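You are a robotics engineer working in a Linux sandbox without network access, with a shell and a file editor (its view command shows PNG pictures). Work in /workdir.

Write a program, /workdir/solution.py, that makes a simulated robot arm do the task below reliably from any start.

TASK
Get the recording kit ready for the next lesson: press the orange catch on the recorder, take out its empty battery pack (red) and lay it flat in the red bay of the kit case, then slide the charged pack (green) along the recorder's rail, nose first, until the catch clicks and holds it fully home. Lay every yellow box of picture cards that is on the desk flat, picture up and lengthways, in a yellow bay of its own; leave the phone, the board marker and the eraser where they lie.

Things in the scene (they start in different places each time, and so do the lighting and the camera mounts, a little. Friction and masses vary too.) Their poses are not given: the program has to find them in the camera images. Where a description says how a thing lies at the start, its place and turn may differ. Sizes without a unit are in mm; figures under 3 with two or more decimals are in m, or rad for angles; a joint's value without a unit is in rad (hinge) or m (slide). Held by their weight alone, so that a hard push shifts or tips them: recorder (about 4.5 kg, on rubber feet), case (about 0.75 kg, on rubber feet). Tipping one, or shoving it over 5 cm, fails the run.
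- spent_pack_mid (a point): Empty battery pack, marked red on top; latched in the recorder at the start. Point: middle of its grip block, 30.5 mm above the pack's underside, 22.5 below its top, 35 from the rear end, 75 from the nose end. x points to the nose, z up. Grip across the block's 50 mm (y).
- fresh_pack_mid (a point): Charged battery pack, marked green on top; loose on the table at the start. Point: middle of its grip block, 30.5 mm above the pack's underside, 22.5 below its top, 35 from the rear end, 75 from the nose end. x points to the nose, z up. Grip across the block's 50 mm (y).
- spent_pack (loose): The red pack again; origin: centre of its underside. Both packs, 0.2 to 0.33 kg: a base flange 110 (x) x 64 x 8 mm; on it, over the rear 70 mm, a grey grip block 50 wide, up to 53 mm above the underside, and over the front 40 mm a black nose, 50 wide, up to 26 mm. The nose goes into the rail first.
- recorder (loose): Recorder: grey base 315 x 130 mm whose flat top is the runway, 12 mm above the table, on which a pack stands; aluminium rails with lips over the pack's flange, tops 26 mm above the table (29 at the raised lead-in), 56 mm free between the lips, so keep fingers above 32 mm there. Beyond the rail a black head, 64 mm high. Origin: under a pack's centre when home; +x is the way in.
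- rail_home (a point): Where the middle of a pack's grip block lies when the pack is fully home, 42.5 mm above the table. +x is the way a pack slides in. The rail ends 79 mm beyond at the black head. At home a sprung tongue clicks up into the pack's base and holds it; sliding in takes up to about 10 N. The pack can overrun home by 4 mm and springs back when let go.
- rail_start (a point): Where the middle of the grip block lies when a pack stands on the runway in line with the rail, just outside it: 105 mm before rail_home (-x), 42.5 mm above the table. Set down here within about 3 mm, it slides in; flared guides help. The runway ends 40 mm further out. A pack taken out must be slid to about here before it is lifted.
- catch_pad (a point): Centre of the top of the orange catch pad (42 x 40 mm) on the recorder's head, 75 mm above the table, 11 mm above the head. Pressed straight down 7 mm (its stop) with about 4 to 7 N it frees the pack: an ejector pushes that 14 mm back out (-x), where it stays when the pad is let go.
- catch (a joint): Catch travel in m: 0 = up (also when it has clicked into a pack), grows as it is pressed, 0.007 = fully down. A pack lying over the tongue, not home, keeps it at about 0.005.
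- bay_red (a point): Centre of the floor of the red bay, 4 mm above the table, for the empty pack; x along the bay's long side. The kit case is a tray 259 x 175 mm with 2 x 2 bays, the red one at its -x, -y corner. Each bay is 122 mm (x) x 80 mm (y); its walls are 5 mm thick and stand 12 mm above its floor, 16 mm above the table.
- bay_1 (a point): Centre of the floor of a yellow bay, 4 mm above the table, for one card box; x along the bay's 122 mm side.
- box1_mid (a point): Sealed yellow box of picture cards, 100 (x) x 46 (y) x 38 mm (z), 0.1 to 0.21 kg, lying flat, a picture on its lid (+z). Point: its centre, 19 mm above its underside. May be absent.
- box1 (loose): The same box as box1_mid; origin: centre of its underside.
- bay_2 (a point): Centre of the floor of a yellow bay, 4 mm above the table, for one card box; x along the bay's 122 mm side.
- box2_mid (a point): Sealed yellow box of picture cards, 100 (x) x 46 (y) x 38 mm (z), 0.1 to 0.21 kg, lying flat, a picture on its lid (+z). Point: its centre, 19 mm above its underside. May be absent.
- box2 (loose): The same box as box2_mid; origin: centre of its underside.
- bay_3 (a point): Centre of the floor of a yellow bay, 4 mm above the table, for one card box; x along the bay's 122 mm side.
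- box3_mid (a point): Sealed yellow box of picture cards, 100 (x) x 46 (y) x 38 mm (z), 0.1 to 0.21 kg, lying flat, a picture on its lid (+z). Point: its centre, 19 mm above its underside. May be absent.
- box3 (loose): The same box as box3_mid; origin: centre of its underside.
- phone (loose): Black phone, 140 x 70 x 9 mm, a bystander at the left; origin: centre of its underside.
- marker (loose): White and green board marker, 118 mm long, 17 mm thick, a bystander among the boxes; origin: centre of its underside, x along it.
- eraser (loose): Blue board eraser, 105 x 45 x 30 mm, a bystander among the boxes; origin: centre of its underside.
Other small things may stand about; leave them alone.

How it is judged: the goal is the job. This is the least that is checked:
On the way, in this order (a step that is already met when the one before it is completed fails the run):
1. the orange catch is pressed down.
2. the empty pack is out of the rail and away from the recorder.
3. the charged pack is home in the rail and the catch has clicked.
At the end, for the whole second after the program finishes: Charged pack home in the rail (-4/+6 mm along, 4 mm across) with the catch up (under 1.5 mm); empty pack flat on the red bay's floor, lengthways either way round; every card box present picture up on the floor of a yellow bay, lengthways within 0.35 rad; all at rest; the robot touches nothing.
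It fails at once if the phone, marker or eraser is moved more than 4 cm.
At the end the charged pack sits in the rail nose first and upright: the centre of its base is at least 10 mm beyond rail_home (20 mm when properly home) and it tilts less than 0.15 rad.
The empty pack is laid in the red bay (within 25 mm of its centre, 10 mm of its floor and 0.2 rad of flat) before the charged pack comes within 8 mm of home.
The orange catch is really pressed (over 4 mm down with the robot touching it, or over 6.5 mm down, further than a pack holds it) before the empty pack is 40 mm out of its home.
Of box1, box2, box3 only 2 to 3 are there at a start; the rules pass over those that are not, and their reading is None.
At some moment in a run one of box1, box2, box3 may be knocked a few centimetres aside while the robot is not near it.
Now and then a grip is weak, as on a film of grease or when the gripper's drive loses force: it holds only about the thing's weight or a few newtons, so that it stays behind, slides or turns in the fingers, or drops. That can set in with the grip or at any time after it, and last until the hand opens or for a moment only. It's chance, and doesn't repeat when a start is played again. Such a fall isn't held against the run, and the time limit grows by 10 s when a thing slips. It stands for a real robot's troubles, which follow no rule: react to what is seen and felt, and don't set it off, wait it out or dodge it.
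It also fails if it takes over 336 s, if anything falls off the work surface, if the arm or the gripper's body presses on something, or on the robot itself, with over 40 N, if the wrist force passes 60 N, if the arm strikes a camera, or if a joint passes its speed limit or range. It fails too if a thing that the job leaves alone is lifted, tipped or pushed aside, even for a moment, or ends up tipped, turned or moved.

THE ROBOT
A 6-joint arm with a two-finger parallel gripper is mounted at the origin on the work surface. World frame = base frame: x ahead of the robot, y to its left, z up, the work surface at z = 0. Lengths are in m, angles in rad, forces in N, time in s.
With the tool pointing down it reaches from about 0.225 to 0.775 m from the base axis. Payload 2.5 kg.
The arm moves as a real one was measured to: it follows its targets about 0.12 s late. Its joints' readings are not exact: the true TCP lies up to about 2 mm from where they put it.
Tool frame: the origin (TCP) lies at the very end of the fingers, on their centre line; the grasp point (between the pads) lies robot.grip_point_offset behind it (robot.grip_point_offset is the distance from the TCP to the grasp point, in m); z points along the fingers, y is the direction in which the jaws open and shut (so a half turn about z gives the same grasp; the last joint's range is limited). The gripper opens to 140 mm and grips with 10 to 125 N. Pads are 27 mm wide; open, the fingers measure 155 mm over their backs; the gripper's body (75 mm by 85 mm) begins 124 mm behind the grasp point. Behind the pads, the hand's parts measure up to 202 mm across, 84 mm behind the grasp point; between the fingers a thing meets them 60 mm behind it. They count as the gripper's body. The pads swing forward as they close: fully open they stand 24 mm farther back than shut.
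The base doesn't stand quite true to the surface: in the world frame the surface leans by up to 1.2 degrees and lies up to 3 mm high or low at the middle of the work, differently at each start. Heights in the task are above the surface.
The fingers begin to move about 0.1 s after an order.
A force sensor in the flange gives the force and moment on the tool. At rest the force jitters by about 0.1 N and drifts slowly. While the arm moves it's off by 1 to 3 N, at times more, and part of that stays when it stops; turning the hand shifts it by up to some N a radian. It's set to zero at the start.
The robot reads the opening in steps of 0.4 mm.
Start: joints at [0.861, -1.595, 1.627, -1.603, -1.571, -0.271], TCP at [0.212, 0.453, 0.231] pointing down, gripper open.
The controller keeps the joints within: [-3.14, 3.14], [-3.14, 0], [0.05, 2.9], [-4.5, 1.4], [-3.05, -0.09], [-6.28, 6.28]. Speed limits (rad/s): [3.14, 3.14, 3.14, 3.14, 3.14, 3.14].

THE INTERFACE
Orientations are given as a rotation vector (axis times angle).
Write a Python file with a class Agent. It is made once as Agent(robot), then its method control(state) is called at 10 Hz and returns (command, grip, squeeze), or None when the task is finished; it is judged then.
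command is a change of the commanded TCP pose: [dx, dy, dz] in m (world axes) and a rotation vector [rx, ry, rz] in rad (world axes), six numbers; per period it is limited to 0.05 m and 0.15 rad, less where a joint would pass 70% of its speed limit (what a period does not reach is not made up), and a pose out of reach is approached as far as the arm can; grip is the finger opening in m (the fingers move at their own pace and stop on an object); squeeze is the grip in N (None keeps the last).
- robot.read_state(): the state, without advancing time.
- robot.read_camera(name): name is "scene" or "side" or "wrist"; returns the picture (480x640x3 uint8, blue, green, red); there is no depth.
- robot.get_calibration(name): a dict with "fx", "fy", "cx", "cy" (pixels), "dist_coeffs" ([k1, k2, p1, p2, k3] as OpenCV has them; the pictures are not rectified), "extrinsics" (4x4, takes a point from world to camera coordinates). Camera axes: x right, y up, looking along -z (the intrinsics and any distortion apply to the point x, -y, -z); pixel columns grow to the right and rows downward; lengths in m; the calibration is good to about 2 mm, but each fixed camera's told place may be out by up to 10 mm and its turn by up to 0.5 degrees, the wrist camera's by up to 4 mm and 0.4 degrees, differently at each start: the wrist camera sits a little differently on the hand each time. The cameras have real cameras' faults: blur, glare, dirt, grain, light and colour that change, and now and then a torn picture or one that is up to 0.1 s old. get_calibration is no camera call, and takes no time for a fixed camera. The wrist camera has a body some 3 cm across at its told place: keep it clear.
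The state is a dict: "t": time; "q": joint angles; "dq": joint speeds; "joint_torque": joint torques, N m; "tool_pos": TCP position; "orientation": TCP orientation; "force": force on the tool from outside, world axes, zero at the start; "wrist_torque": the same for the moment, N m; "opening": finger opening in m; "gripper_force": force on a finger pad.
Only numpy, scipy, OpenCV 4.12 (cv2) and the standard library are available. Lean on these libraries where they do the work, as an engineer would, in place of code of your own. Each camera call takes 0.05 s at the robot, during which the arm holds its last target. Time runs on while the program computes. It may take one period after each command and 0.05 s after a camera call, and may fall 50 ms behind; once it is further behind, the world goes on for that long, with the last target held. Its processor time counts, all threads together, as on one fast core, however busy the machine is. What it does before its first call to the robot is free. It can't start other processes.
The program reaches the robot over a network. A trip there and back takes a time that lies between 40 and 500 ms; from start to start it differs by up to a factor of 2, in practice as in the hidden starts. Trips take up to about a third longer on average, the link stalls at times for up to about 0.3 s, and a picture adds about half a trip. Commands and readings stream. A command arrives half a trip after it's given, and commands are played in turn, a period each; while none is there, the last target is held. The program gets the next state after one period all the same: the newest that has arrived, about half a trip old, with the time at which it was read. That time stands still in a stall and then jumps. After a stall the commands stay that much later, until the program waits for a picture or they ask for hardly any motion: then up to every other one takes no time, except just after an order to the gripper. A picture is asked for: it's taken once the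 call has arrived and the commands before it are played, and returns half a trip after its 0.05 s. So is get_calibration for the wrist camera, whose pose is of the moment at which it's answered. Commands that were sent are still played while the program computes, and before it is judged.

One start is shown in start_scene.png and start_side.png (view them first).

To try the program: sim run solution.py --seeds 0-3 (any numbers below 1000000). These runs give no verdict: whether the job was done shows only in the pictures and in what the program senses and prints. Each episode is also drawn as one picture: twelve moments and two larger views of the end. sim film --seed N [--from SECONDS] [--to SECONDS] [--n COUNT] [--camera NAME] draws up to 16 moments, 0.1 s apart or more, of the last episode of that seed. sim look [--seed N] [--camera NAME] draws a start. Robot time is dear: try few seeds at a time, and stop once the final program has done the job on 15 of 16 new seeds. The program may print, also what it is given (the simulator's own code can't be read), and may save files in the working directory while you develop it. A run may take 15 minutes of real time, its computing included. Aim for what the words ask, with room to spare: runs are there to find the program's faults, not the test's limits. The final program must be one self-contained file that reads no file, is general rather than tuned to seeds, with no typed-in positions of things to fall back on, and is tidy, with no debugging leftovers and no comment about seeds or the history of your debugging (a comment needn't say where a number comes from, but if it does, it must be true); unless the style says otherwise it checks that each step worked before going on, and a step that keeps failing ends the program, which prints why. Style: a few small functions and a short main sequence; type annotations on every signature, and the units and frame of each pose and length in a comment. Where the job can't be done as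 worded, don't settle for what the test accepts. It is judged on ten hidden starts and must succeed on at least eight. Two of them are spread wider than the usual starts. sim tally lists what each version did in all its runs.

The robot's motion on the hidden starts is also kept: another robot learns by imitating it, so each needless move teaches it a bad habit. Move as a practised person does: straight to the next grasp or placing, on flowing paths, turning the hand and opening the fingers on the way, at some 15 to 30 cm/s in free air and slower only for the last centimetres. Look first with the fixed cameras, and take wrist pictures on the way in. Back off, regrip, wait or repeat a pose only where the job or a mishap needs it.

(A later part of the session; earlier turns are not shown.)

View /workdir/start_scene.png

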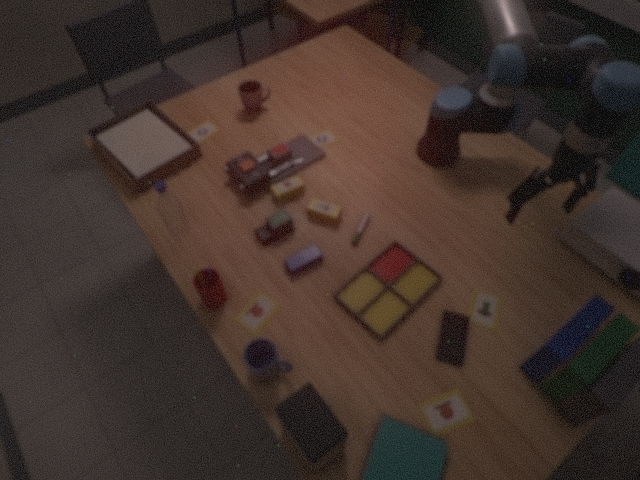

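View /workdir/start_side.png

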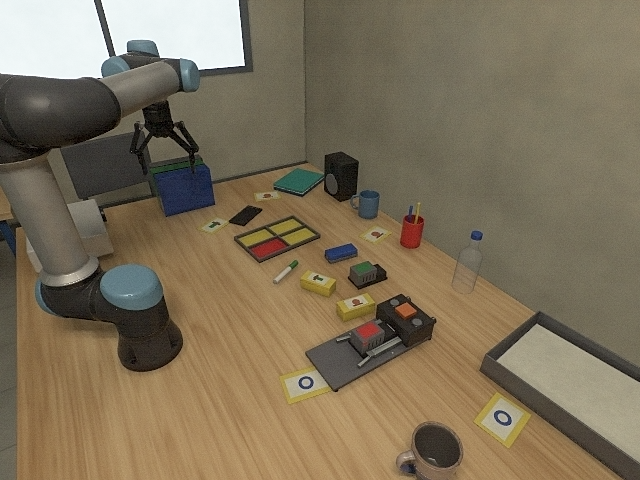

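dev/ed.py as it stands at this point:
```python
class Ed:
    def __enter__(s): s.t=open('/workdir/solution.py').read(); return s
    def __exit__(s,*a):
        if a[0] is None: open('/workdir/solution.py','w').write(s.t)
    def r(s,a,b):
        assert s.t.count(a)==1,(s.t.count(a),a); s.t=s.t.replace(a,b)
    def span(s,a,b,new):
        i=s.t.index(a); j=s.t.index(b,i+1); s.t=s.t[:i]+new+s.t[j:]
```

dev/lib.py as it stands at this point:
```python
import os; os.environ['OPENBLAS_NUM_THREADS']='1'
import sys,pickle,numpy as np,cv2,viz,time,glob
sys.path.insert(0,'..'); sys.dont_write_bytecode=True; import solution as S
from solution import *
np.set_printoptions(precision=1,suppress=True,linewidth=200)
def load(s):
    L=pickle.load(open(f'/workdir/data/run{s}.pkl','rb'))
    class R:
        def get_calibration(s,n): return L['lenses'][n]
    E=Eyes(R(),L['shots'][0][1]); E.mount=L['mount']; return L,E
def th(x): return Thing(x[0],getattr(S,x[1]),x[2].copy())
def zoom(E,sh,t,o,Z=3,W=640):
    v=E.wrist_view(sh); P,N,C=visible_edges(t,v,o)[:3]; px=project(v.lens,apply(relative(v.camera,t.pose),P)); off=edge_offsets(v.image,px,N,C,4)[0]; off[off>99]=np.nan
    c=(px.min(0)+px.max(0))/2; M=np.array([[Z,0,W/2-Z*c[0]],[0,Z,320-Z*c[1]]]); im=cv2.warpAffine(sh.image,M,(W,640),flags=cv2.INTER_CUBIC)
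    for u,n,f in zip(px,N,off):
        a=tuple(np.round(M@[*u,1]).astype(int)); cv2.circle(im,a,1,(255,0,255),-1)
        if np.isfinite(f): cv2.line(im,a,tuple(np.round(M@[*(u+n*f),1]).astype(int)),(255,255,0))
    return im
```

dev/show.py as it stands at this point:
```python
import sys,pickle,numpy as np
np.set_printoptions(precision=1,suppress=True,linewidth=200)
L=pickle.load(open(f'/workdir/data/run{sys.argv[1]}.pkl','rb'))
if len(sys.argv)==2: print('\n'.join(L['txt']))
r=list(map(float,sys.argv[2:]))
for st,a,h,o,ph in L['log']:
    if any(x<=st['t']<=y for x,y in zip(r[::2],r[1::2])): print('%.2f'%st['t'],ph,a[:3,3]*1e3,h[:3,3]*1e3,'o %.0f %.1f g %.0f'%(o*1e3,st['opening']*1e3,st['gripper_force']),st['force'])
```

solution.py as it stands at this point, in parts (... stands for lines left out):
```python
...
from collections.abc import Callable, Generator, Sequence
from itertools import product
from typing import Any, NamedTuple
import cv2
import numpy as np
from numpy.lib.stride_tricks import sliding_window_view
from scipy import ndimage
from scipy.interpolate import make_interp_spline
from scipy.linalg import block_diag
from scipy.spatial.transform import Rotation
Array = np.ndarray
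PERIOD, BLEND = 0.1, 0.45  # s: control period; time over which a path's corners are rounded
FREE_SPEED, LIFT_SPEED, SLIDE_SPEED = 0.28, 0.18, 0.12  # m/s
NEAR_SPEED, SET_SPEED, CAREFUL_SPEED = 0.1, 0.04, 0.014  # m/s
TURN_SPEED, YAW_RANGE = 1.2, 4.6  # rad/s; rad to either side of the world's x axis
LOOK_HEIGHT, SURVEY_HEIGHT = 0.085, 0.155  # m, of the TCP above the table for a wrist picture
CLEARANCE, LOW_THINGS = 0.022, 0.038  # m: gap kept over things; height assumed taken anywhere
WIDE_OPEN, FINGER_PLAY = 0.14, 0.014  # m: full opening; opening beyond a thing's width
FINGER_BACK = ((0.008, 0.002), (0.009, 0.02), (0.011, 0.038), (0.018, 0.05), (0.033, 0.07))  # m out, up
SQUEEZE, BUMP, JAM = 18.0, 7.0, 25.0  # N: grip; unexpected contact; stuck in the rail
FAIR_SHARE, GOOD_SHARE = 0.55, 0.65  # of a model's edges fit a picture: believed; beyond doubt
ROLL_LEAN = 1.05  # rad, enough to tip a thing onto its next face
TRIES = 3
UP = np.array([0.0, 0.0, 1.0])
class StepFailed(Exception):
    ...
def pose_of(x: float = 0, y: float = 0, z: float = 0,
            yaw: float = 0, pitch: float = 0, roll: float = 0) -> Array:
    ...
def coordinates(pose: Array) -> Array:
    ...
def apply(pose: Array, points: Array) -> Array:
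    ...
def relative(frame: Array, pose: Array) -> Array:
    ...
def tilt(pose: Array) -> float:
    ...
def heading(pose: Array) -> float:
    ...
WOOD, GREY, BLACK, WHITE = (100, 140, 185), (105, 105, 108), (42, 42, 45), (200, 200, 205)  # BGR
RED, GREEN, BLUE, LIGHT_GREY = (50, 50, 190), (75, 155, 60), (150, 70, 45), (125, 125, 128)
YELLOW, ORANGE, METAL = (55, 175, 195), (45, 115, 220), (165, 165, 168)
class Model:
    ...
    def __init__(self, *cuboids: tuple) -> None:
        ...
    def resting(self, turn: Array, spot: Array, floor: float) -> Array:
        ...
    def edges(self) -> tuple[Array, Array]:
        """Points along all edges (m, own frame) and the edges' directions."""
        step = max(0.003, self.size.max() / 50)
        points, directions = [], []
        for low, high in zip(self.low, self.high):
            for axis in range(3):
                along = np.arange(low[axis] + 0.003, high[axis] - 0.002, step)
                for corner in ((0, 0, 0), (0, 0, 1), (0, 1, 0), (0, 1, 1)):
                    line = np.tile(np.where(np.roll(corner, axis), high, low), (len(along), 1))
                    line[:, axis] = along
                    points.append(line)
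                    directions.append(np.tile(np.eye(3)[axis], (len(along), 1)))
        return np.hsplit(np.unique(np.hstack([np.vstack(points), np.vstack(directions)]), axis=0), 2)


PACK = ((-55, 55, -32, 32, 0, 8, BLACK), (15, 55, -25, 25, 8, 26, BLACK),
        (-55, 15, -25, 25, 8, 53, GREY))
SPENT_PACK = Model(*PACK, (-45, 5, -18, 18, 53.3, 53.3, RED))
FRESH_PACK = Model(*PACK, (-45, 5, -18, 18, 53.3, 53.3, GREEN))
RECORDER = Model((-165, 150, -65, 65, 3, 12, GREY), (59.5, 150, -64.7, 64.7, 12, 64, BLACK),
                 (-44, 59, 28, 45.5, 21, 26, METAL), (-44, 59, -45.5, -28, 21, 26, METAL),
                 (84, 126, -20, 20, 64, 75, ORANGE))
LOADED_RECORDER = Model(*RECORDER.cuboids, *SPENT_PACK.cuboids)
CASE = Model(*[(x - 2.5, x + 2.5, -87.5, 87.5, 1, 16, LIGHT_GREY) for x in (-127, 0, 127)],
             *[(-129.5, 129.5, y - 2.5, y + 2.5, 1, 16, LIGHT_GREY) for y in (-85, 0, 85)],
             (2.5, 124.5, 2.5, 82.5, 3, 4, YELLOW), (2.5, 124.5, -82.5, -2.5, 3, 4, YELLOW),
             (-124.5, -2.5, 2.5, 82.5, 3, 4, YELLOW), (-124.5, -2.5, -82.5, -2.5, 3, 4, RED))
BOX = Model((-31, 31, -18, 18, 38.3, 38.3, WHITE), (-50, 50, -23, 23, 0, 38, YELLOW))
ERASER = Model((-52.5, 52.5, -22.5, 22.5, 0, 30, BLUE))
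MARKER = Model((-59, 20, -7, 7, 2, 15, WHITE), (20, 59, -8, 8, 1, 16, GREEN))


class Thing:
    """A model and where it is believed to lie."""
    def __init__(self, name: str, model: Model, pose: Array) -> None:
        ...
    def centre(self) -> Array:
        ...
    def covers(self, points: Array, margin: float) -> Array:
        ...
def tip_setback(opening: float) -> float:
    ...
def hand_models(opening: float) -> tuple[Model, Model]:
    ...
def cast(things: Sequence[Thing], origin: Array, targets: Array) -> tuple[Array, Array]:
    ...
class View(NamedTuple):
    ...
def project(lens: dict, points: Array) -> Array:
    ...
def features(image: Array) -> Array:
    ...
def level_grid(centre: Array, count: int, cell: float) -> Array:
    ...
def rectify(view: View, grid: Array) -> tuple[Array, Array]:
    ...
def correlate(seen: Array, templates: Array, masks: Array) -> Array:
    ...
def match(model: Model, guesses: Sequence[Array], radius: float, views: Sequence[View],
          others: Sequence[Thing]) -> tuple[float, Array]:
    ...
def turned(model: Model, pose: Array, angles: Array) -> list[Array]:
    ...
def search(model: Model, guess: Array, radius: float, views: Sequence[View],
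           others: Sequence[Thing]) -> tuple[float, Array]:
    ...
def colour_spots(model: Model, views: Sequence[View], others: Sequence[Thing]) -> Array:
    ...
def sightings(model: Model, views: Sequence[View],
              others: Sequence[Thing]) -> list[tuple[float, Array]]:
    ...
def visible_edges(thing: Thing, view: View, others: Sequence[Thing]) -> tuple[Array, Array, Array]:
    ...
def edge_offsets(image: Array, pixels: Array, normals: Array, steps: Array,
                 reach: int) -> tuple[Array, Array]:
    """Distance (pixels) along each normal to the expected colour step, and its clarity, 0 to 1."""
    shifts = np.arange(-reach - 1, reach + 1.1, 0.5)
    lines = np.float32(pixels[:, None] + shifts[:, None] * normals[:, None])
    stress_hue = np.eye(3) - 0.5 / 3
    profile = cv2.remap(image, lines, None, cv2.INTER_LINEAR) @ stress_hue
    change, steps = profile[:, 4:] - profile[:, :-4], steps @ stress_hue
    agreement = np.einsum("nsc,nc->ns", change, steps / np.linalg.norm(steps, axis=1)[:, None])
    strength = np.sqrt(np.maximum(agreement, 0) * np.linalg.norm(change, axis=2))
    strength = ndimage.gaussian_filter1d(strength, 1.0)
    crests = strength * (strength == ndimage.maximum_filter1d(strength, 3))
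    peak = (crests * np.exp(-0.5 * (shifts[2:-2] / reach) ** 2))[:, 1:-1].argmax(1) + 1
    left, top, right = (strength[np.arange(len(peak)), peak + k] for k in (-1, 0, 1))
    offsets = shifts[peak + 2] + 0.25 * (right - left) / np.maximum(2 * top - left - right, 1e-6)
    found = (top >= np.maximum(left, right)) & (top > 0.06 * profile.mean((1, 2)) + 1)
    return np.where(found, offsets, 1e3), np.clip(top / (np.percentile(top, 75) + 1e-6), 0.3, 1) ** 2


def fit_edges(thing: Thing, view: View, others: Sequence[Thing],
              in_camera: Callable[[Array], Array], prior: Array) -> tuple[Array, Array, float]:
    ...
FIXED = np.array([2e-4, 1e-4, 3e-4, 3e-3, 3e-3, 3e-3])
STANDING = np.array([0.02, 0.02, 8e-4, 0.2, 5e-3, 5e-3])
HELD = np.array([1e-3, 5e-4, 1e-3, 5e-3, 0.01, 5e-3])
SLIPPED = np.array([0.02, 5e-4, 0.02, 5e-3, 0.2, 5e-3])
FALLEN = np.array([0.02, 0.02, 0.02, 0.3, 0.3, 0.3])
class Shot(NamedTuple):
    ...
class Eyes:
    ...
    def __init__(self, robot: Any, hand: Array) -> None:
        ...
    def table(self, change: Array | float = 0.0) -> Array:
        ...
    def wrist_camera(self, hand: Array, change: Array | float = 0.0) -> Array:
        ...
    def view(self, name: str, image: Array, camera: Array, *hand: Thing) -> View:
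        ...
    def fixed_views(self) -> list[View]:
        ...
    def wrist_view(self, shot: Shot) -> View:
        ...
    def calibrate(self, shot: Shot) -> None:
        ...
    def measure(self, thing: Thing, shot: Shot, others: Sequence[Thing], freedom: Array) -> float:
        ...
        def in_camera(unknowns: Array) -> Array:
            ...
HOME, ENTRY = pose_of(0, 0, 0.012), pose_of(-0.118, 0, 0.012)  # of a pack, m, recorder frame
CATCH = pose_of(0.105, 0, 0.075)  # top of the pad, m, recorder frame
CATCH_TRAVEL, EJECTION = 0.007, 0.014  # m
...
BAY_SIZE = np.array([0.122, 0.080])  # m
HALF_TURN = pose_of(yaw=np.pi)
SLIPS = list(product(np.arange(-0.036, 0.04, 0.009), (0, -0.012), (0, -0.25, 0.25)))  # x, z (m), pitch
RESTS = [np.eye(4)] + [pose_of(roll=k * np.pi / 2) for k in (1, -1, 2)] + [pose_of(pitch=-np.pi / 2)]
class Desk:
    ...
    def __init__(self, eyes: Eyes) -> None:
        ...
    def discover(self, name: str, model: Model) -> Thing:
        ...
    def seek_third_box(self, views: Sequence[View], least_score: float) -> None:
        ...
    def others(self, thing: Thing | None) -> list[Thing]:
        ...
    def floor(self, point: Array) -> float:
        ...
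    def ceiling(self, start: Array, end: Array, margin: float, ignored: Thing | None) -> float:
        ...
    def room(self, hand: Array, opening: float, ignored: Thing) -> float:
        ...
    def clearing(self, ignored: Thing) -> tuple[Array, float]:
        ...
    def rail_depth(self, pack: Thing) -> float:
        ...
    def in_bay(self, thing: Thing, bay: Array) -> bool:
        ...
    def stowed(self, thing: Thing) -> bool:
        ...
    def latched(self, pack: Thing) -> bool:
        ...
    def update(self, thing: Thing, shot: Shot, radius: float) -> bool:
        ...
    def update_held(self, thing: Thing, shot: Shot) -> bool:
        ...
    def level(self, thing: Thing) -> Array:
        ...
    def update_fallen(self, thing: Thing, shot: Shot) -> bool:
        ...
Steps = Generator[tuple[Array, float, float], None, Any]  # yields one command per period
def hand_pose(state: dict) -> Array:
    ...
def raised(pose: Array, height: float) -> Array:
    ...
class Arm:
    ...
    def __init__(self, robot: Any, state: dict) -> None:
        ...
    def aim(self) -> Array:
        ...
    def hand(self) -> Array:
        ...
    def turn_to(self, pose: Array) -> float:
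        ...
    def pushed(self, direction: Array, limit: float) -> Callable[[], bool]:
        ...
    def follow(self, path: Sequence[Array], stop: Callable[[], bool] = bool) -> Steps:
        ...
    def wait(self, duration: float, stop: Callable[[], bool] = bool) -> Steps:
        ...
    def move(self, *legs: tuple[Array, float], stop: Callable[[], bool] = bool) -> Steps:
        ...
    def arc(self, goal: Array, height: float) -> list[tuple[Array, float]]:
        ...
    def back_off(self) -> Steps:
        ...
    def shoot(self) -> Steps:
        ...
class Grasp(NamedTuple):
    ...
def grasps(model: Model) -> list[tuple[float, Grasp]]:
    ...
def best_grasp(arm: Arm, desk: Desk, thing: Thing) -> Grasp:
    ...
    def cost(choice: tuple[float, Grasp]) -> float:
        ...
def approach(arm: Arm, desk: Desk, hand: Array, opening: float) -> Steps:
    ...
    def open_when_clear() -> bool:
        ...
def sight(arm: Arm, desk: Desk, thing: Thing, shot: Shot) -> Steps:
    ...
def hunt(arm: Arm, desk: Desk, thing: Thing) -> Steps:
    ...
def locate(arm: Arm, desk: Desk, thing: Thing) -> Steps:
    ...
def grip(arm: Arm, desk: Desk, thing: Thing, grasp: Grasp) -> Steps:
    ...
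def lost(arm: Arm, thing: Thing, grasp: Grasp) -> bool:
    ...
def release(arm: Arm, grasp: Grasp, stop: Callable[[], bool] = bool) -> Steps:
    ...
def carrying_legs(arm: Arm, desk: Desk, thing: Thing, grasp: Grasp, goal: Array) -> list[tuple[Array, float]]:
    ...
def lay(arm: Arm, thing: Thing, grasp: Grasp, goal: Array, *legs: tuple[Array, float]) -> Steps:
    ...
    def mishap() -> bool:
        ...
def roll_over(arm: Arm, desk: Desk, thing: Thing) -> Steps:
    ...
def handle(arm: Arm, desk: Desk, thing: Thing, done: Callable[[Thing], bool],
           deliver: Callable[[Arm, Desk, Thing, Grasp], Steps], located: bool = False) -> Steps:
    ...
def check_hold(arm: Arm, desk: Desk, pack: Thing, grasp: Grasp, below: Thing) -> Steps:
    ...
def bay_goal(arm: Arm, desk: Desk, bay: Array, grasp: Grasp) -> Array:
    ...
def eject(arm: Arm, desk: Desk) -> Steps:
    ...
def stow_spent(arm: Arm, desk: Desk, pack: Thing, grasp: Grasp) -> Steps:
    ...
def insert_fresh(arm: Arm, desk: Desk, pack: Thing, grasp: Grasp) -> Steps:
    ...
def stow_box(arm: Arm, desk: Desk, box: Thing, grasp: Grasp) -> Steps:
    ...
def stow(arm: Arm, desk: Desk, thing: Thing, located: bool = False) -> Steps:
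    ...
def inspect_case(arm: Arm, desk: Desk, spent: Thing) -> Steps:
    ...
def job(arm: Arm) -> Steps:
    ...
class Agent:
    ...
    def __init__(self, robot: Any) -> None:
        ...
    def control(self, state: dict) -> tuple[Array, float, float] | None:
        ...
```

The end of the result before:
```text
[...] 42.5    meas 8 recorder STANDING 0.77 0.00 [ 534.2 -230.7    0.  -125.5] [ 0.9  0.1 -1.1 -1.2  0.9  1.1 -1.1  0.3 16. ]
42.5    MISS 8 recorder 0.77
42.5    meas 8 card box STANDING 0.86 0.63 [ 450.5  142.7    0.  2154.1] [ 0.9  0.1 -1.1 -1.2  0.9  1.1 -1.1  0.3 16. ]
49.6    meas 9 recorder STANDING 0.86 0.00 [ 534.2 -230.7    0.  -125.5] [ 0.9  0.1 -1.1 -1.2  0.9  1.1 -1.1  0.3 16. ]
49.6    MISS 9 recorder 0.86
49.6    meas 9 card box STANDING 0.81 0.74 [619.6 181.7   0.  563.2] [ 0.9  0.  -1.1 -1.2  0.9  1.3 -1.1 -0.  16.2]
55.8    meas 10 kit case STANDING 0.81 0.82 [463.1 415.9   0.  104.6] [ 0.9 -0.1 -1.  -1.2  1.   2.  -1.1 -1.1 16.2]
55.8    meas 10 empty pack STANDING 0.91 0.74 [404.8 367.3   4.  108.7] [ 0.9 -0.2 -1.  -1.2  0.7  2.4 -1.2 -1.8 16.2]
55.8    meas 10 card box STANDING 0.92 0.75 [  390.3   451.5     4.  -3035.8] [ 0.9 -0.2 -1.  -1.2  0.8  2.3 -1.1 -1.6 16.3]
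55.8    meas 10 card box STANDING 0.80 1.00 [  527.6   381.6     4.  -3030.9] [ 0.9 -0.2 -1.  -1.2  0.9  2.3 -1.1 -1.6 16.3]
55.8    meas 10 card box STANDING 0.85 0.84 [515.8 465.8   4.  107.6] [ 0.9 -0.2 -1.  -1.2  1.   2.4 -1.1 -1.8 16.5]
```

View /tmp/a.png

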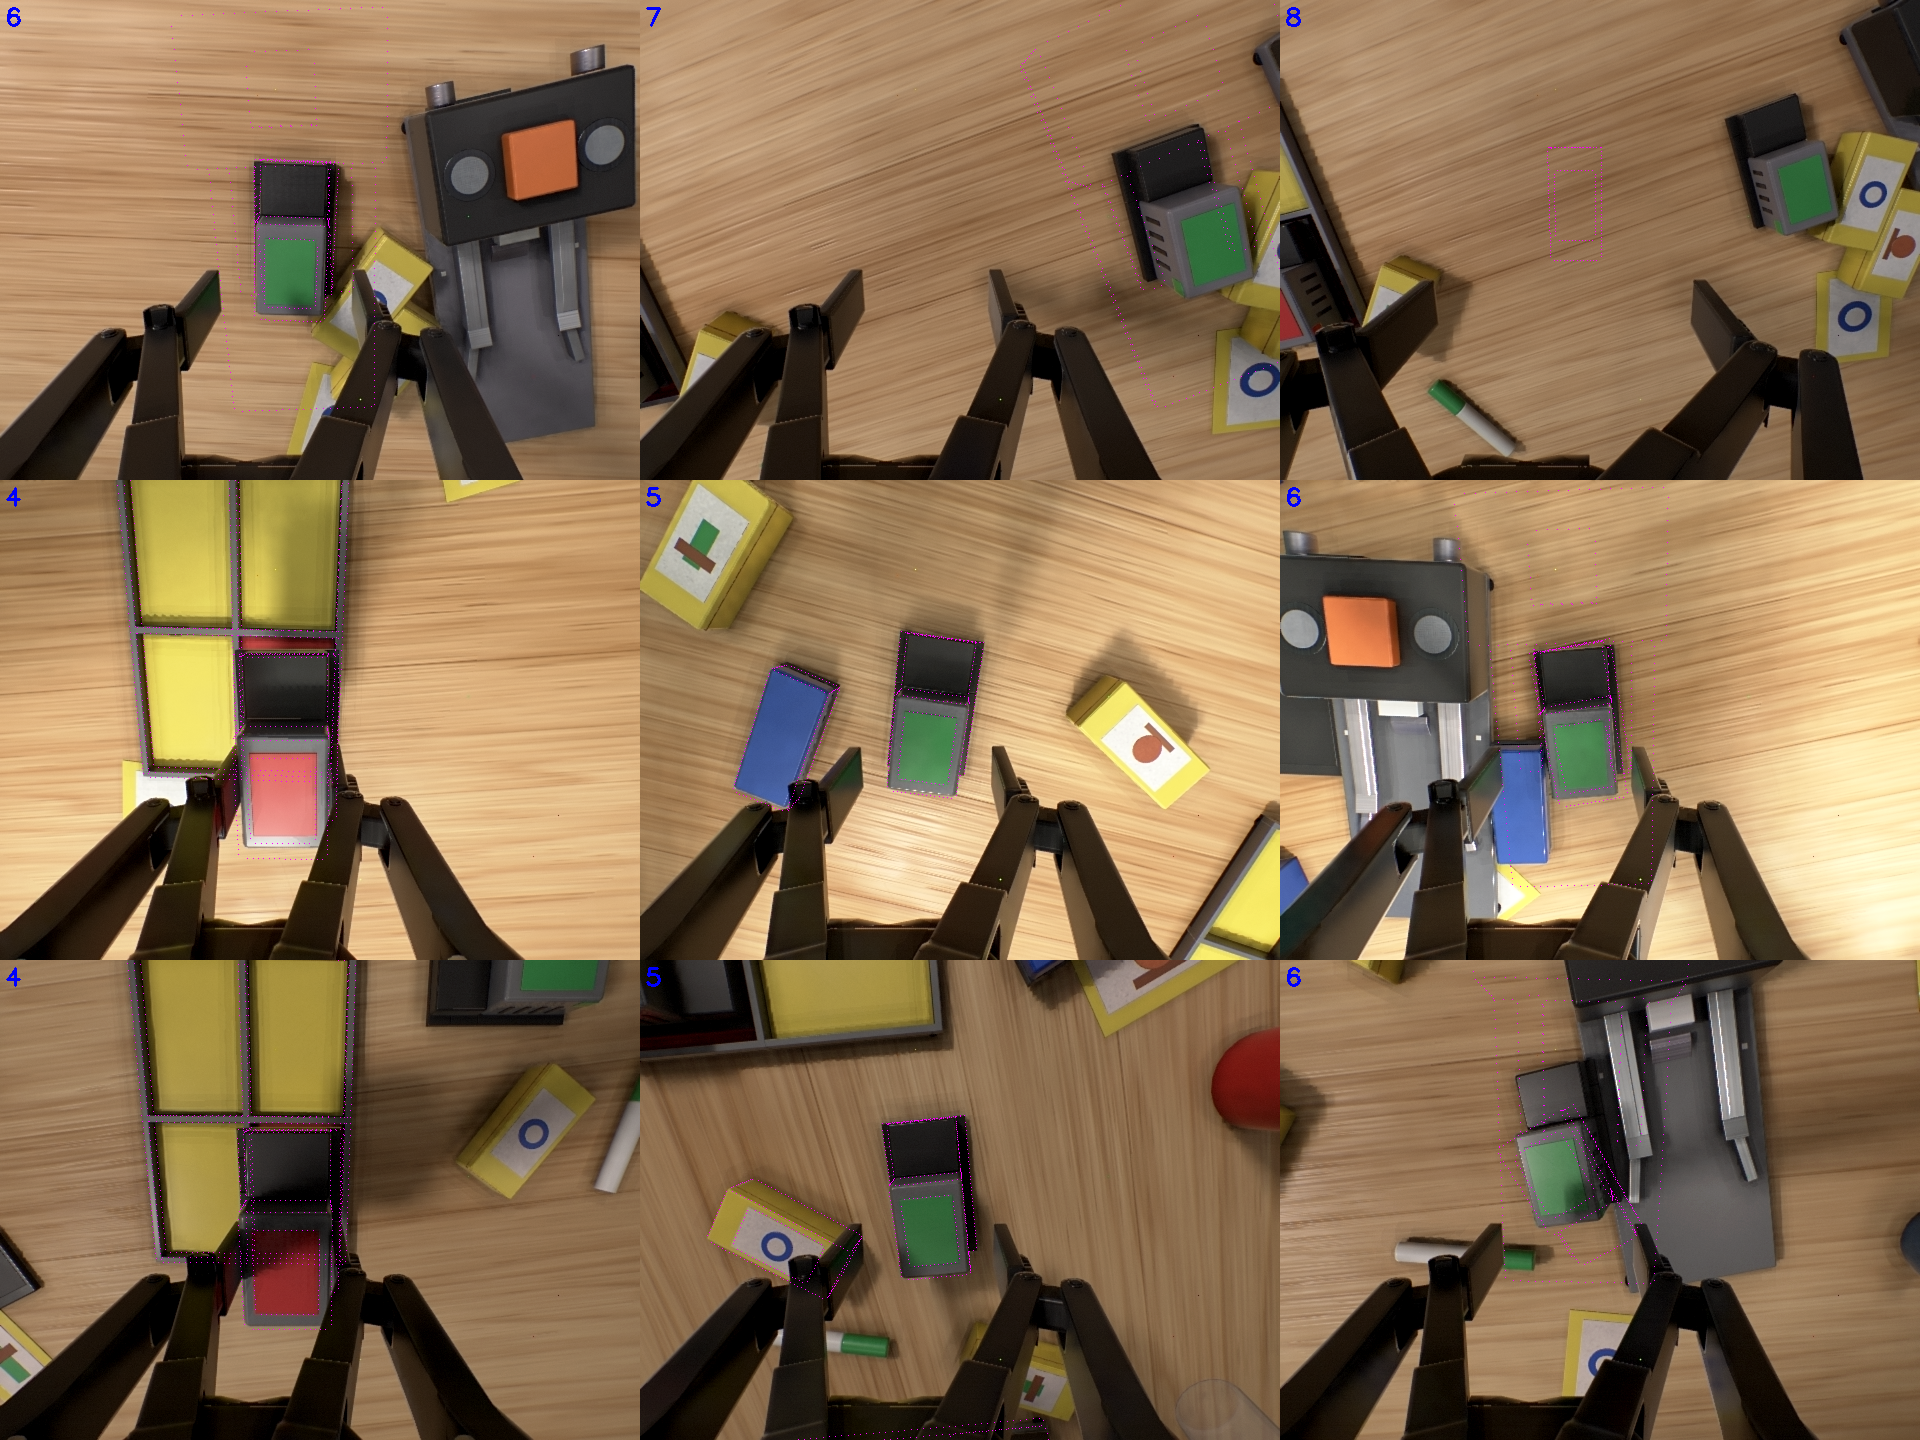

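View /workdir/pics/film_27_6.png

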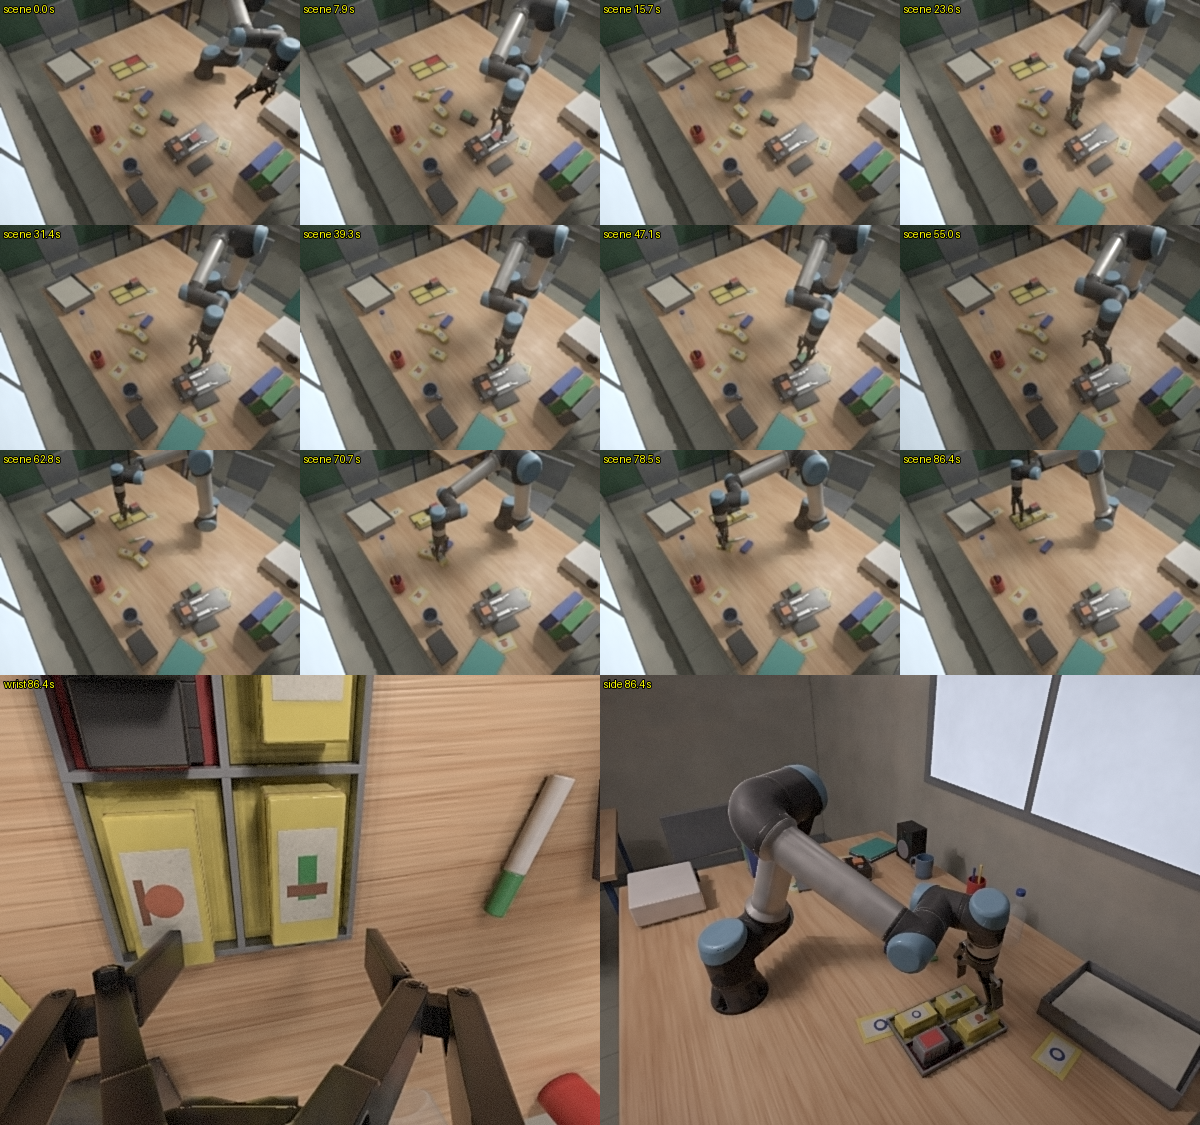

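```bash
cd /workdir/dev; python3 - <<'E'
from ed import Ed
with Ed() as e:
    e.r("    if desk.rail_depth(pack) is None:","    if np.isinf(desk.rail_depth(pack)):")
    e.r('''        if desk.rail_depth(thing) is not None:
            desk.update(desk.recorder, shot, 0.0)''','''        if np.isfinite(desk.rail_depth(thing)):
            yield from sight(arm, desk, desk.recorder, shot)''')
E
grep -n "None" ../solution.py | grep -v "\-> None"
python3 - <<'E'
from lib import *
ims=[]
for s in (3,4,5,7):
  L,E=load(s)
  print(s,[(round(h[2,3]*1e3,1),round(st['force'][2],1)) for st,a,h,o,ph in L['log'][:110] if st['gripper_force']>.3 and st['opening']<.01])
  for m in L['meas']:
    if m[4]!='HELD': continue
    E.errors=m[5]; sh=Shot(*L['shots'][m[0]]); t=th(m[1]); o=[th(o) for o in m[3]]; ims.append(zoom(E,sh,t,o,2.9,480))
    for z in (0,-.003,-.006):
        t=th(m[1]); t.pose=t.pose@pose_of(z=z); r=E.measure(t,sh,o,SLIPPED); print(s,m[0],round(r,2),coordinates(relative(m[1][2],t.pose))*1e3)
viz.sheet(ims,4,'/tmp/a.png')
E
```

View /tmp/a.png

```text
184:        a = np.float32(model.low - start)[:, :, None] * slope
185:        b = np.float32(model.high - start)[:, :, None] * slope
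193:        colour[rays] = model.colours[cuboid] * (0.65 + 0.35 * level[:, None])
234:    patch = cv2.remap(view.smooth, pixels, None, cv2.INTER_LINEAR, borderValue=(np.nan,) * 3)
250:        template = masks * (template - ((template * masks).sum(1) / area)[:, None])
278:            drawn = np.where(inside[:, None], colour, backdrop).reshape(grid.shape)
347:    normals = tangents[:, ::-1] * [1, -1] / lengths[:, None]
349:    steps = (colour[1] - colour[2]) * np.sign((aside * normals).sum(1))[:, None]
359:    lines = np.float32(pixels[:, None] + shifts[:, None] * normals[:, None])
361:    profile = cv2.remap(image, lines, None, cv2.INTER_LINEAR) @ stress_hue
363:    agreement = np.einsum("nsc,nc->ns", change, steps / np.linalg.norm(steps, axis=1)[:, None])
522:    def others(self, thing: Thing | None) -> list[Thing]:
533:    def ceiling(self, start: Array, end: Array, margin: float, ignored: Thing | None) -> float:
545:            local = apply(relative(thing.pose, hand), backs)[:, None]
636:Steps = Generator[tuple[Array, float, float], None, Any]  # yields one command per period
704:        line = make_interp_spline(times, points, k=1)(np.clip(ticks[:, None] - lags, 0, times[-1]))
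763:    height = desk.ceiling(arm.aim()[:3, 3], hand[:3, 3], 0.06, None) + CLEARANCE
796:        hand[2, 3] = max(LOOK_HEIGHT, desk.ceiling(hand[:3, 3], hand[:3, 3], 0.06, None) + CLEARANCE)
814:        legs[:1] = arm.arc(legs[0][0], desk.ceiling(arm.aim()[:3, 3], hand[:3, 3], 0.06, None) + CLEARANCE)
910:    """Measure the held pack and the thing below; returns the grasp as seen, or lets go and None."""
919:    return None
1042:    def control(self, state: dict) -> tuple[Array, float, float] | None:
1046:            return next(self.steps, None)
1049:            return None
3 [(np.float64(77.0), np.float64(2.6)), (np.float64(75.9), np.float64(3.0)), (np.float64(74.2), np.float64(3.7)), (np.float64(72.9), np.float64(3.7)), (np.float64(71.7), np.float64(3.0)), (np.float64(71.2), np.float64(4.1)), (np.float64(71.1), np.float64(6.4)), (np.float64(71.0), np.float64(8.3)), (np.float64(70.9), np.float64(9.4)), (np.float64(70.9), np.float64(9.4)), (np.float64(71.3), np.float64(2.5)), (np.float64(74.4), np.float64(-0.8))]
3 3 0.61 [-1.2  0.  -5.1  0.  10.6 -0. ]
3 3 0.84 [  2.6  -0.   -0.5  -0.  -31.8   0. ]
3 3 0.65 [-0.6 -0.  -4.4  0.   2.7 -0. ]
3 4 0.57 [-1.   0.  -7.5 -0.  11.7 -0. ]
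3 4 0.57 [-1.   0.  -7.5 -0.  11.9  0. ]
3 4 0.57 [-1.   0.  -7.5 -0.  11.9 -0. ]
4 [(np.float64(78.5), np.float64(3.9)), (np.float64(77.2), np.float64(3.5)), (np.float64(75.8), np.float64(3.5)), (np.float64(74.4), np.float64(4.4)), (np.float64(73.2), np.float64(2.9)), (np.float64(72.6), np.float64(3.9)), (np.float64(72.2), np.float64(3.8)), (np.float64(71.9), np.float64(3.6)), (np.float64(71.9), np.float64(3.7)), (np.float64(72.8), np.float64(3.0))]
4 3 0.75 [-0.2  0.   0.7  0.  20.5  0. ]
4 3 0.75 [  5.9   0.    3.9  -0.  -73.7   0. ]
4 3 0.81 [ 0.3  0.   1.4 -0.  15.5 -0. ]
4 4 0.62 [ 0.1  0.  -4.9 -0.  -9.   0. ]
4 4 0.61 [  0.1   0.   -5.1  -0.  -10.5   0. ]
4 4 0.68 [  0.1   0.   -7.3  -0.  -23.4  -0. ]
5 [(np.float64(76.9), np.float64(2.9)), (np.float64(75.9), np.float64(3.3)), (np.float64(74.4), np.float64(3.6)), (np.float64(73.2), np.float64(3.7)), (np.float64(72.7), np.float64(4.1)), (np.float64(72.2), np.float64(4.1)), (np.float64(71.3), np.float64(3.4)), (np.float64(70.7), np.float64(3.2)), (np.float64(70.4), np.float64(3.4)), (np.float64(71.0), np.float64(2.8)), (np.float64(73.7), np.float64(0.6))]
5 3 0.82 [-1.2  0.   0.6  0.  20.7  0. ]
5 3 0.74 [  2.2   0.    0.3   0.  -42.2   0. ]
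5 3 0.83 [-0.7  0.   0.9  0.  13.9 -0. ]
5 4 0.74 [-1.2  0.  -0.3 -0.  22.4  0. ]
5 4 0.73 [-1.2  0.  -0.2  0.  24.3 -0. ]
5 4 0.74 [-1.2  0.  -0.2  0.  24.6  0. ]
7 [(np.float64(78.2), np.float64(4.0)), (np.float64(76.9), np.float64(4.9)), (np.float64(75.6), np.float64(3.9)), (np.float64(74.6), np.float64(3.9)), (np.float64(74.2), np.float64(4.2)), (np.float64(73.5), np.float64(4.4)), (np.float64(72.4), np.float64(3.7)), (np.float64(71.8), np.float64(4.2)), (np.float64(71.7), np.float64(4.1)), (np.float64(72.3), np.float64(3.5))]
7 3 0.78 [  3.4   0.    0.8   0.  -52.2   0. ]
7 3 0.86 [  3.7   0.    1.3   0.  -56.4   0. ]
7 3 0.62 [ -0.1   0.   -3.4   0.  -15.9   0. ]
7 4 0.81 [  2.5   0.    1.8   0.  -15.9  -0. ]
7 4 0.81 [  2.5   0.    1.8   0.  -15.9  -0. ]
7 4 0.81 [  2.5   0.    1.8  -0.  -15.8  -0. ]
```

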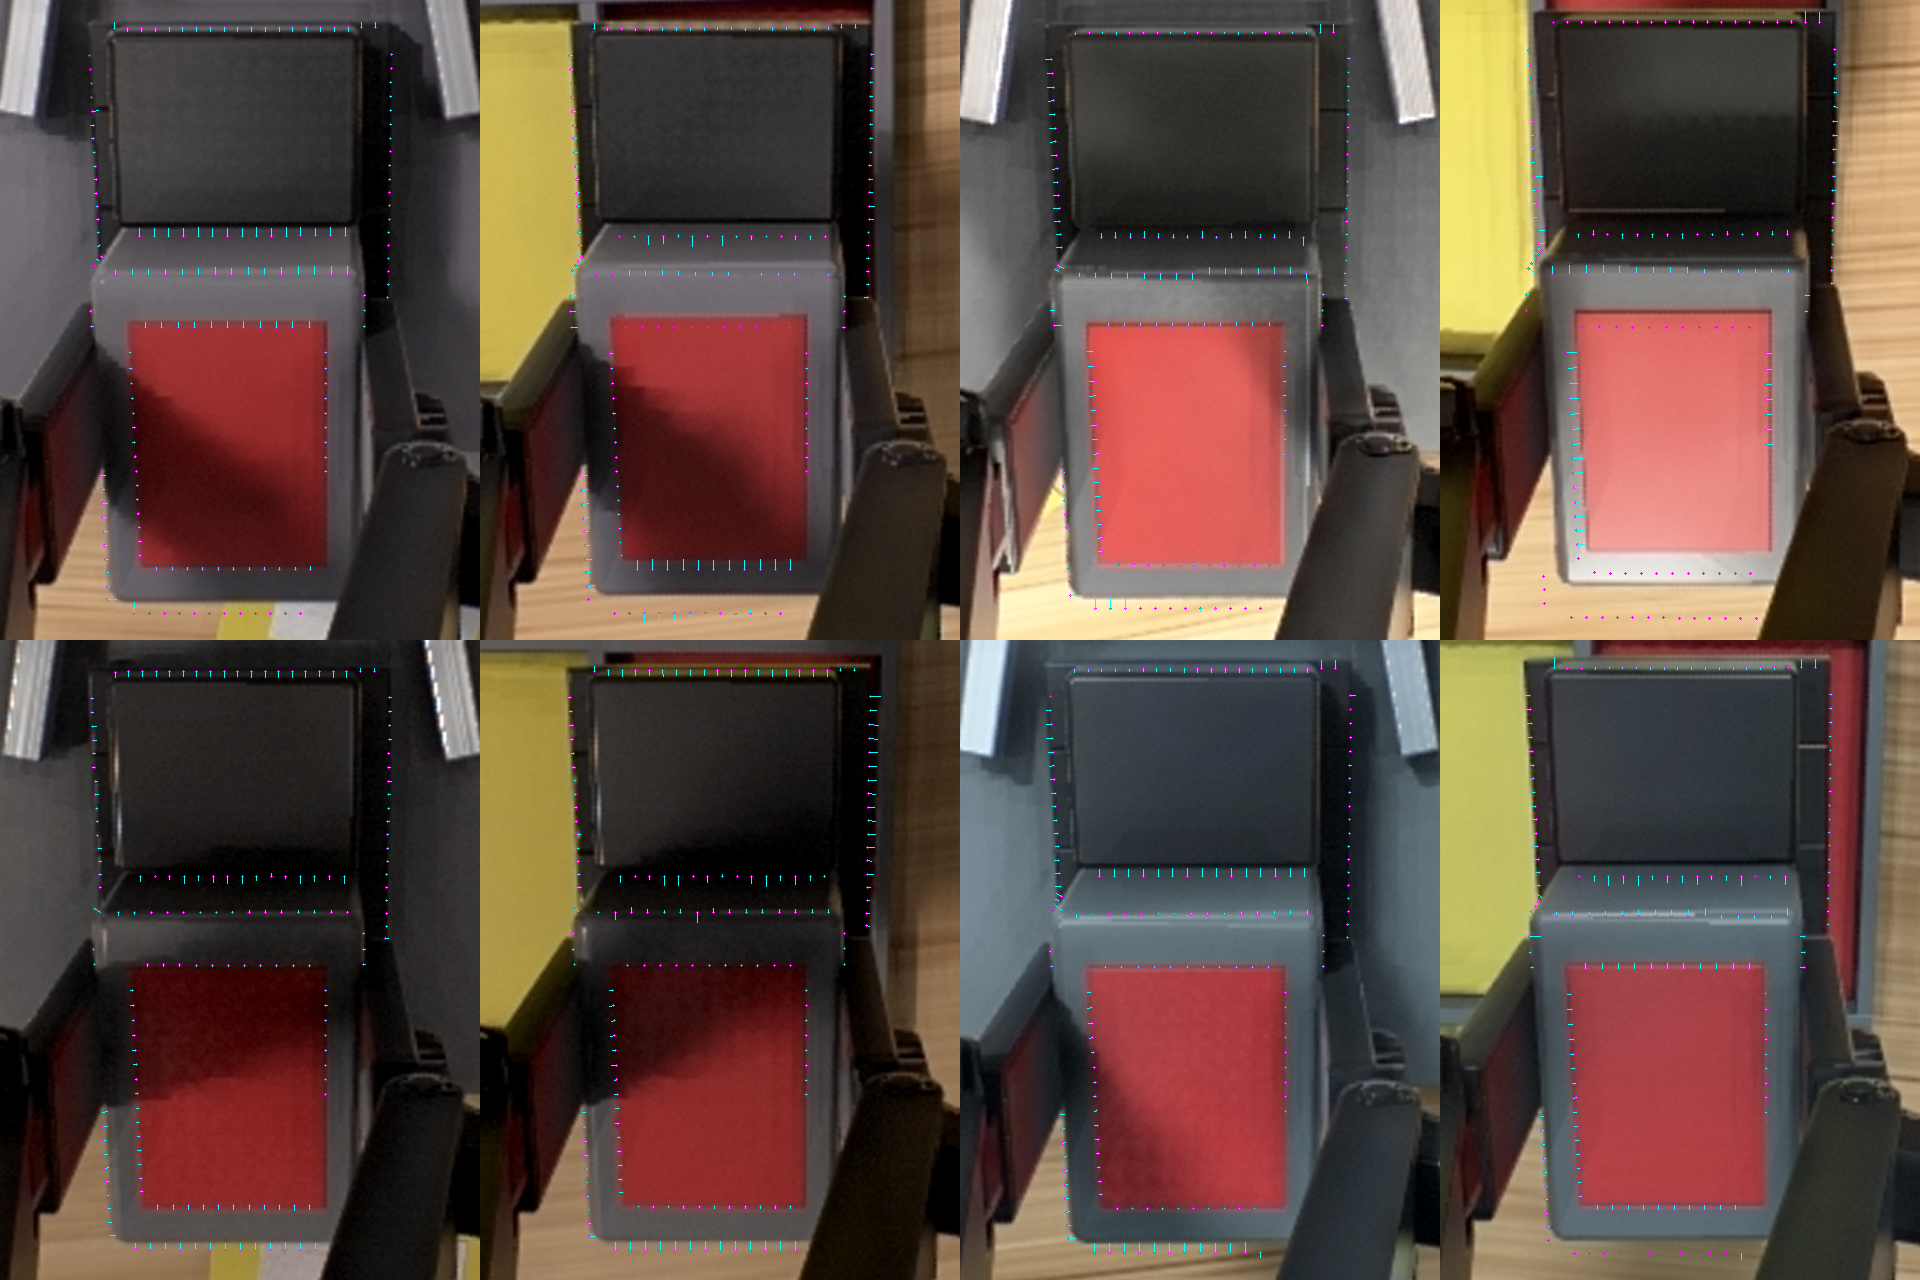

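```bash
cd /workdir/dev; python3 show.py 4 10 15 | cut -c1-8,60-| awk 'NR%3==0'; python3 show.py 3 16.3 16.8 17.9 18.5; python3 show.py 4 15.6 16.5;python3 show.py 5 15.3 15.7 16.9 17.4;python3 show.py 7 15 15.4 16.6 17.2; python3 - <<'E'
from ed import Ed
with Ed() as e:
    e.r("(15, 55, -25, 25, 8, 26, BLACK)","(15, 55, -25, 25, 8, 24, BLACK)"); e.r("8, 53, GREY","8, 50.5, GREY"); e.r("23, 0, 38, YELLOW","23, 0, 37, YELLOW")
E
cat > t5.py <<'E'
from lib import *
for s in (2,3,4,5,7):
  L,E=load(s)
  for m in L['meas']:
    if m[4]!='HELD': continue
    E.errors=m[5]; sh=Shot(*L['shots'][m[0]]); t=th(m[1]); o=[th(o) for o in m[3]]; out=[round(E.measure(t,sh,o,HELD),2)]
    for z in (0,-.003,-.006):
        t=th(m[1]); t.pose=t.pose@pose_of(z=z); r=E.measure(t,sh,o,SLIPPED); out+=[round(r,2),coordinates(relative(m[1][2],t.pose))[[0,2,4]]*1e3]
    print(s,m[0],*out)
E
python3 t5.py; sed -i 's|np.eye(3) - 0.5 / 3|np.eye(3) - 0.7 / 3|' ../solution.py; python3 t5.py
```

```text
10.51 st38 49.2 g 22 [ 0.5  3.6 -2. ]
10.82 st38 49.2 g 22 [ 0.6  3.4 -3.6]
11.10 st38 49.2 g 22 [ 0.2  4.3 -2.5]
11.43 st38 49.2 g 22 [ 0.4  4.6 -1.7]
11.72 st38 49.2 g 22 [ 0.9  4.5 -2.3]
12.02 st38 49.2 g 22 [ 0.6  2.9 -1.3]
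12.32 st38 49.2 g 22 [-0.3  4.1 -1. ]
12.62 st38 49.2 g 22 [ 0.6  3.9 -1.7]
12.92 st o 38 49.2 g 22 [ 0.1  3.2 -1.7]
13.22 st.7] o 38 49.2 g 22 [ 0.8  3.9 -2.9]
13.53 st.8] o 38 49.2 g 22 [ 0.1  3.4 -1.4]
13.81 st.8] o 38 49.2 g 22 [ 1.   2.5 -2.2]
14.12 st.8] o 38 49.2 g 22 [ 1.2  4.1 -2.7]
14.40 la8 49.2 g 22 [ 0.8  2.5 -2.3]
17.91 lay [503.4 226.9  29.9] [503.4 226.7  52.5] o 38 49.2 g 20 [-0.5 -1.4 -4.6]
18.03 lay [503.4 226.9  29.7] [503.1 226.8  43. ] o 38 49.2 g 20 [-0.  -2.2 -3.4]
18.13 release [503.4 226.9  29.7] [503.1 226.8  38.3] o 64 49.2 g 20 [ 0.6 -2.1 -2.7]
18.23 release [503.4 226.9  29.7] [503.1 226.8  34.4] o 64 49.2 g 20 [ 0.8 -1.8 -3. ]
18.32 release [503.4 226.9  29.7] [503.1 226.8  31.9] o 64 49.2 g 21 [-0.3 -1.3  0.4]
18.43 locate [503.4 226.9  30.1] [503.8 226.9  31. ] o 64 49.2 g 22 [-5.  -2.7 16.7]
15.68 lay [ 371.4 -436.    84. ] [ 370.9 -439.3  114.9] o 38 49.2 g 22 [ 0.6  3.3 -1.5]
15.79 lay [ 371.6 -434.1   66.5] [ 371.  -439.2  113. ] o 38 49.2 g 22 [-0.2  3.1 -0.3]
15.88 lay [ 371.7 -432.6   52.3] [ 371.1 -438.7  107.1] o 38 49.2 g 22 [ 0.6  2.2 -0.3]
15.98 lay [ 371.8 -431.9   43.7] [ 371.3 -437.4   94.8] o 38 49.2 g 22 [-0.2  2.4 -1.9]
16.08 lay [ 371.8 -431.8   39. ] [ 371.5 -435.5   78.7] o 38 49.2 g 22 [-0.2  2.6 -2.2]
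16.19 lay [ 371.8 -431.8   35. ] [ 371.6 -433.5   61.7] o 38 49.2 g 22 [-0.3  3.2 -3.1]
16.28 lay [ 371.8 -431.8   31.5] [ 371.7 -432.3   51.1] o 38 49.2 g 22 [ 0.3  3.1 -2.2]
16.38 lay [ 371.8 -431.8   29.3] [ 371.7 -431.8   43.4] o 38 49.2 g 22 [ 0.2  3.3 -2.3]
16.48 lay [ 371.8 -431.8   28.7] [ 371.8 -431.7   38.3] o 38 49.2 g 22 [ 0.2  3.4 -0.8]
16.98 lay [476.6 178.3  28.9] [476.4 178.3  37.5] o 38 49.2 g 22 [ 3.2 -1.3 -2.1]
17.07 release [476.6 178.3  28.9] [476.4 178.3  34. ] o 64 49.2 g 22 [ 2.6 -1.2 -2.6]
17.18 release [476.6 178.3  28.9] [476.7 178.2  31.1] o 64 49.2 g 24 [ 0.2 -3.5 14.7]
17.27 release [476.6 178.3  28.9] [477.5 178.4  30.8] o 64 49.2 g 25 [-3.9 -2.9 28.2]
17.38 locate [476.6 178.3  29.2] [477.7 178.4  30.7] o 64 49.2 g 25 [-5.  -2.8 30.5]
15.04 check_hold [386.1 373.8 122.8] [386.5 362.2 122.6] o 38 49.2 g 22 [-0.3 -0.8 -2.3]
15.12 lay [386.4 374.  121.7] [386.2 373.9 121.7] o 38 49.2 g 22 [ 0.3 -1.  -2.8]
16.69 lay [389.6 366.8  29. ] [389.4 366.7  36. ] o 38 49.2 g 22 [ 0.5 -1.4 -3. ]
16.79 release [389.6 366.8  29. ] [389.3 366.7  32.4] o 64 49.2 g 22 [ 0.4 -2.  -2.9]
16.88 release [389.6 366.8  29. ] [389.3 366.6  30.2] o 64 49.2 g 22 [ 0.5 -1.9 -3. ]
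16.99 release [389.6 366.8  29. ] [389.3 366.6  29.1] o 64 49.2 g 22 [-0.1 -2.2 -2.9]
17.08 locate [389.6 366.8  29.3] [389.4 366.7  28.9] o 64 53.3 g 0 [ 0.1 -2.2 -0.2]
17.18 locate [389.6 366.8  33. ] [389.5 366.8  29. ] o 64 64.2 g 0 [-0.2 -2.  -0. ]
2 3 0.68 0.95 [  1.2   3.  -38.9] 0.81 [ -0.4   1.  -22.3] 0.93 [  2.5   4.7 -51.9]
2 4 0.74 0.85 [-1.2  2.4 78.4] 0.85 [-1.2  2.4 78.4] 0.85 [-1.2  2.4 78.2]
2 6 0.88 0.88 [ -0.3  -0.8 -20.8] 0.88 [ -0.3  -0.8 -20.8] 0.88 [ -0.3  -0.8 -20.8]
3 3 0.88 0.76 [-1.  -1.9 24.2] 0.92 [ 1.7  1.4 -5.9] 0.83 [-0.5 -1.3 18.1]
3 4 0.84 0.8 [-0.8 -4.2 26.7] 0.8 [-0.8 -4.2 27. ] 0.81 [-0.8 -4.2 27. ]
4 3 0.82 0.81 [-0.2  0.2 15.4] 0.89 [  3.6   4.  -33.5] 0.88 [0.3 0.7 7.8]
4 4 0.52 0.72 [  0.1  -8.4 -42.4] 0.74 [  0.2  -8.1 -42.3] 0.74 [  0.2  -7.7 -40.6]
5 3 0.9 0.92 [-1.  -0.4  9.2] 0.85 [  1.4   2.2 -20.6] 0.91 [-0.6  0.1  2.6]
5 4 0.87 0.85 [-1.2 -1.6 10.3] 0.85 [-1.2 -1.6 10.3] 0.84 [-1.2 -1.5 10.9]
7 3 0.79 0.91 [  2.5   2.8 -27.2] 0.91 [  2.6   2.9 -27.9] 0.82 [ 0.  -0.2 -0.7]
7 4 0.81 0.91 [  2.5   1.7 -17.7] 0.91 [  2.5   1.7 -17.7] 0.92 [  2.5   1.7 -17.5]
2 3 0.68 0.92 [  1.1   3.  -37.4] 0.79 [-1.9 -0.8 -6.5] 0.89 [  2.4   4.7 -49.9]
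2 4 0.71 0.83 [-1.2  2.5 80.9] 0.84 [-1.2  2.5 80.9] 0.84 [-1.2  2.5 80.9]
2 6 0.86 0.88 [ -0.3  -0.7 -16.8] 0.89 [ -0.3  -0.7 -16.9] 0.89 [ -0.3  -0.7 -16.9]
3 3 0.86 0.78 [-1.  -1.8 23.7] 0.91 [ 1.7  1.4 -6.2] 0.83 [-0.5 -1.2 17.9]
3 4 0.87 0.83 [-0.7 -4.  26.6] 0.82 [-0.7 -4.  26.8] 0.83 [-0.7 -4.  26.9]
4 3 0.87 0.82 [-0.2  0.5 15.1] 0.89 [  3.5   4.1 -30.2] 0.88 [0.3 1.  8.9]
4 4 0.73 0.86 [  2.6  -4.3 -15.8] 0.88 [  2.6  -4.3 -16.7] 0.88 [  2.6  -4.4 -16.9]
5 3 0.78 0.9 [-0.9 -0.1  8.3] 0.82 [  1.3   2.3 -18.1] 0.91 [-0.5  0.3  3.1]
5 4 0.87 0.86 [-1.2 -1.1 13.3] 0.85 [-1.2 -1.1 13.4] 0.86 [-1.2 -1.  13.9]
7 3 0.7 0.9 [  2.5   2.9 -26.3] 0.89 [  2.6   3.  -26.6] 0.82 [ 0.1  0.  -0.6]
7 4 0.91 0.91 [  2.5   1.7 -16.6] 0.91 [  2.5   1.7 -16.6] 0.92 [  2.5   1.7 -16.5]
```

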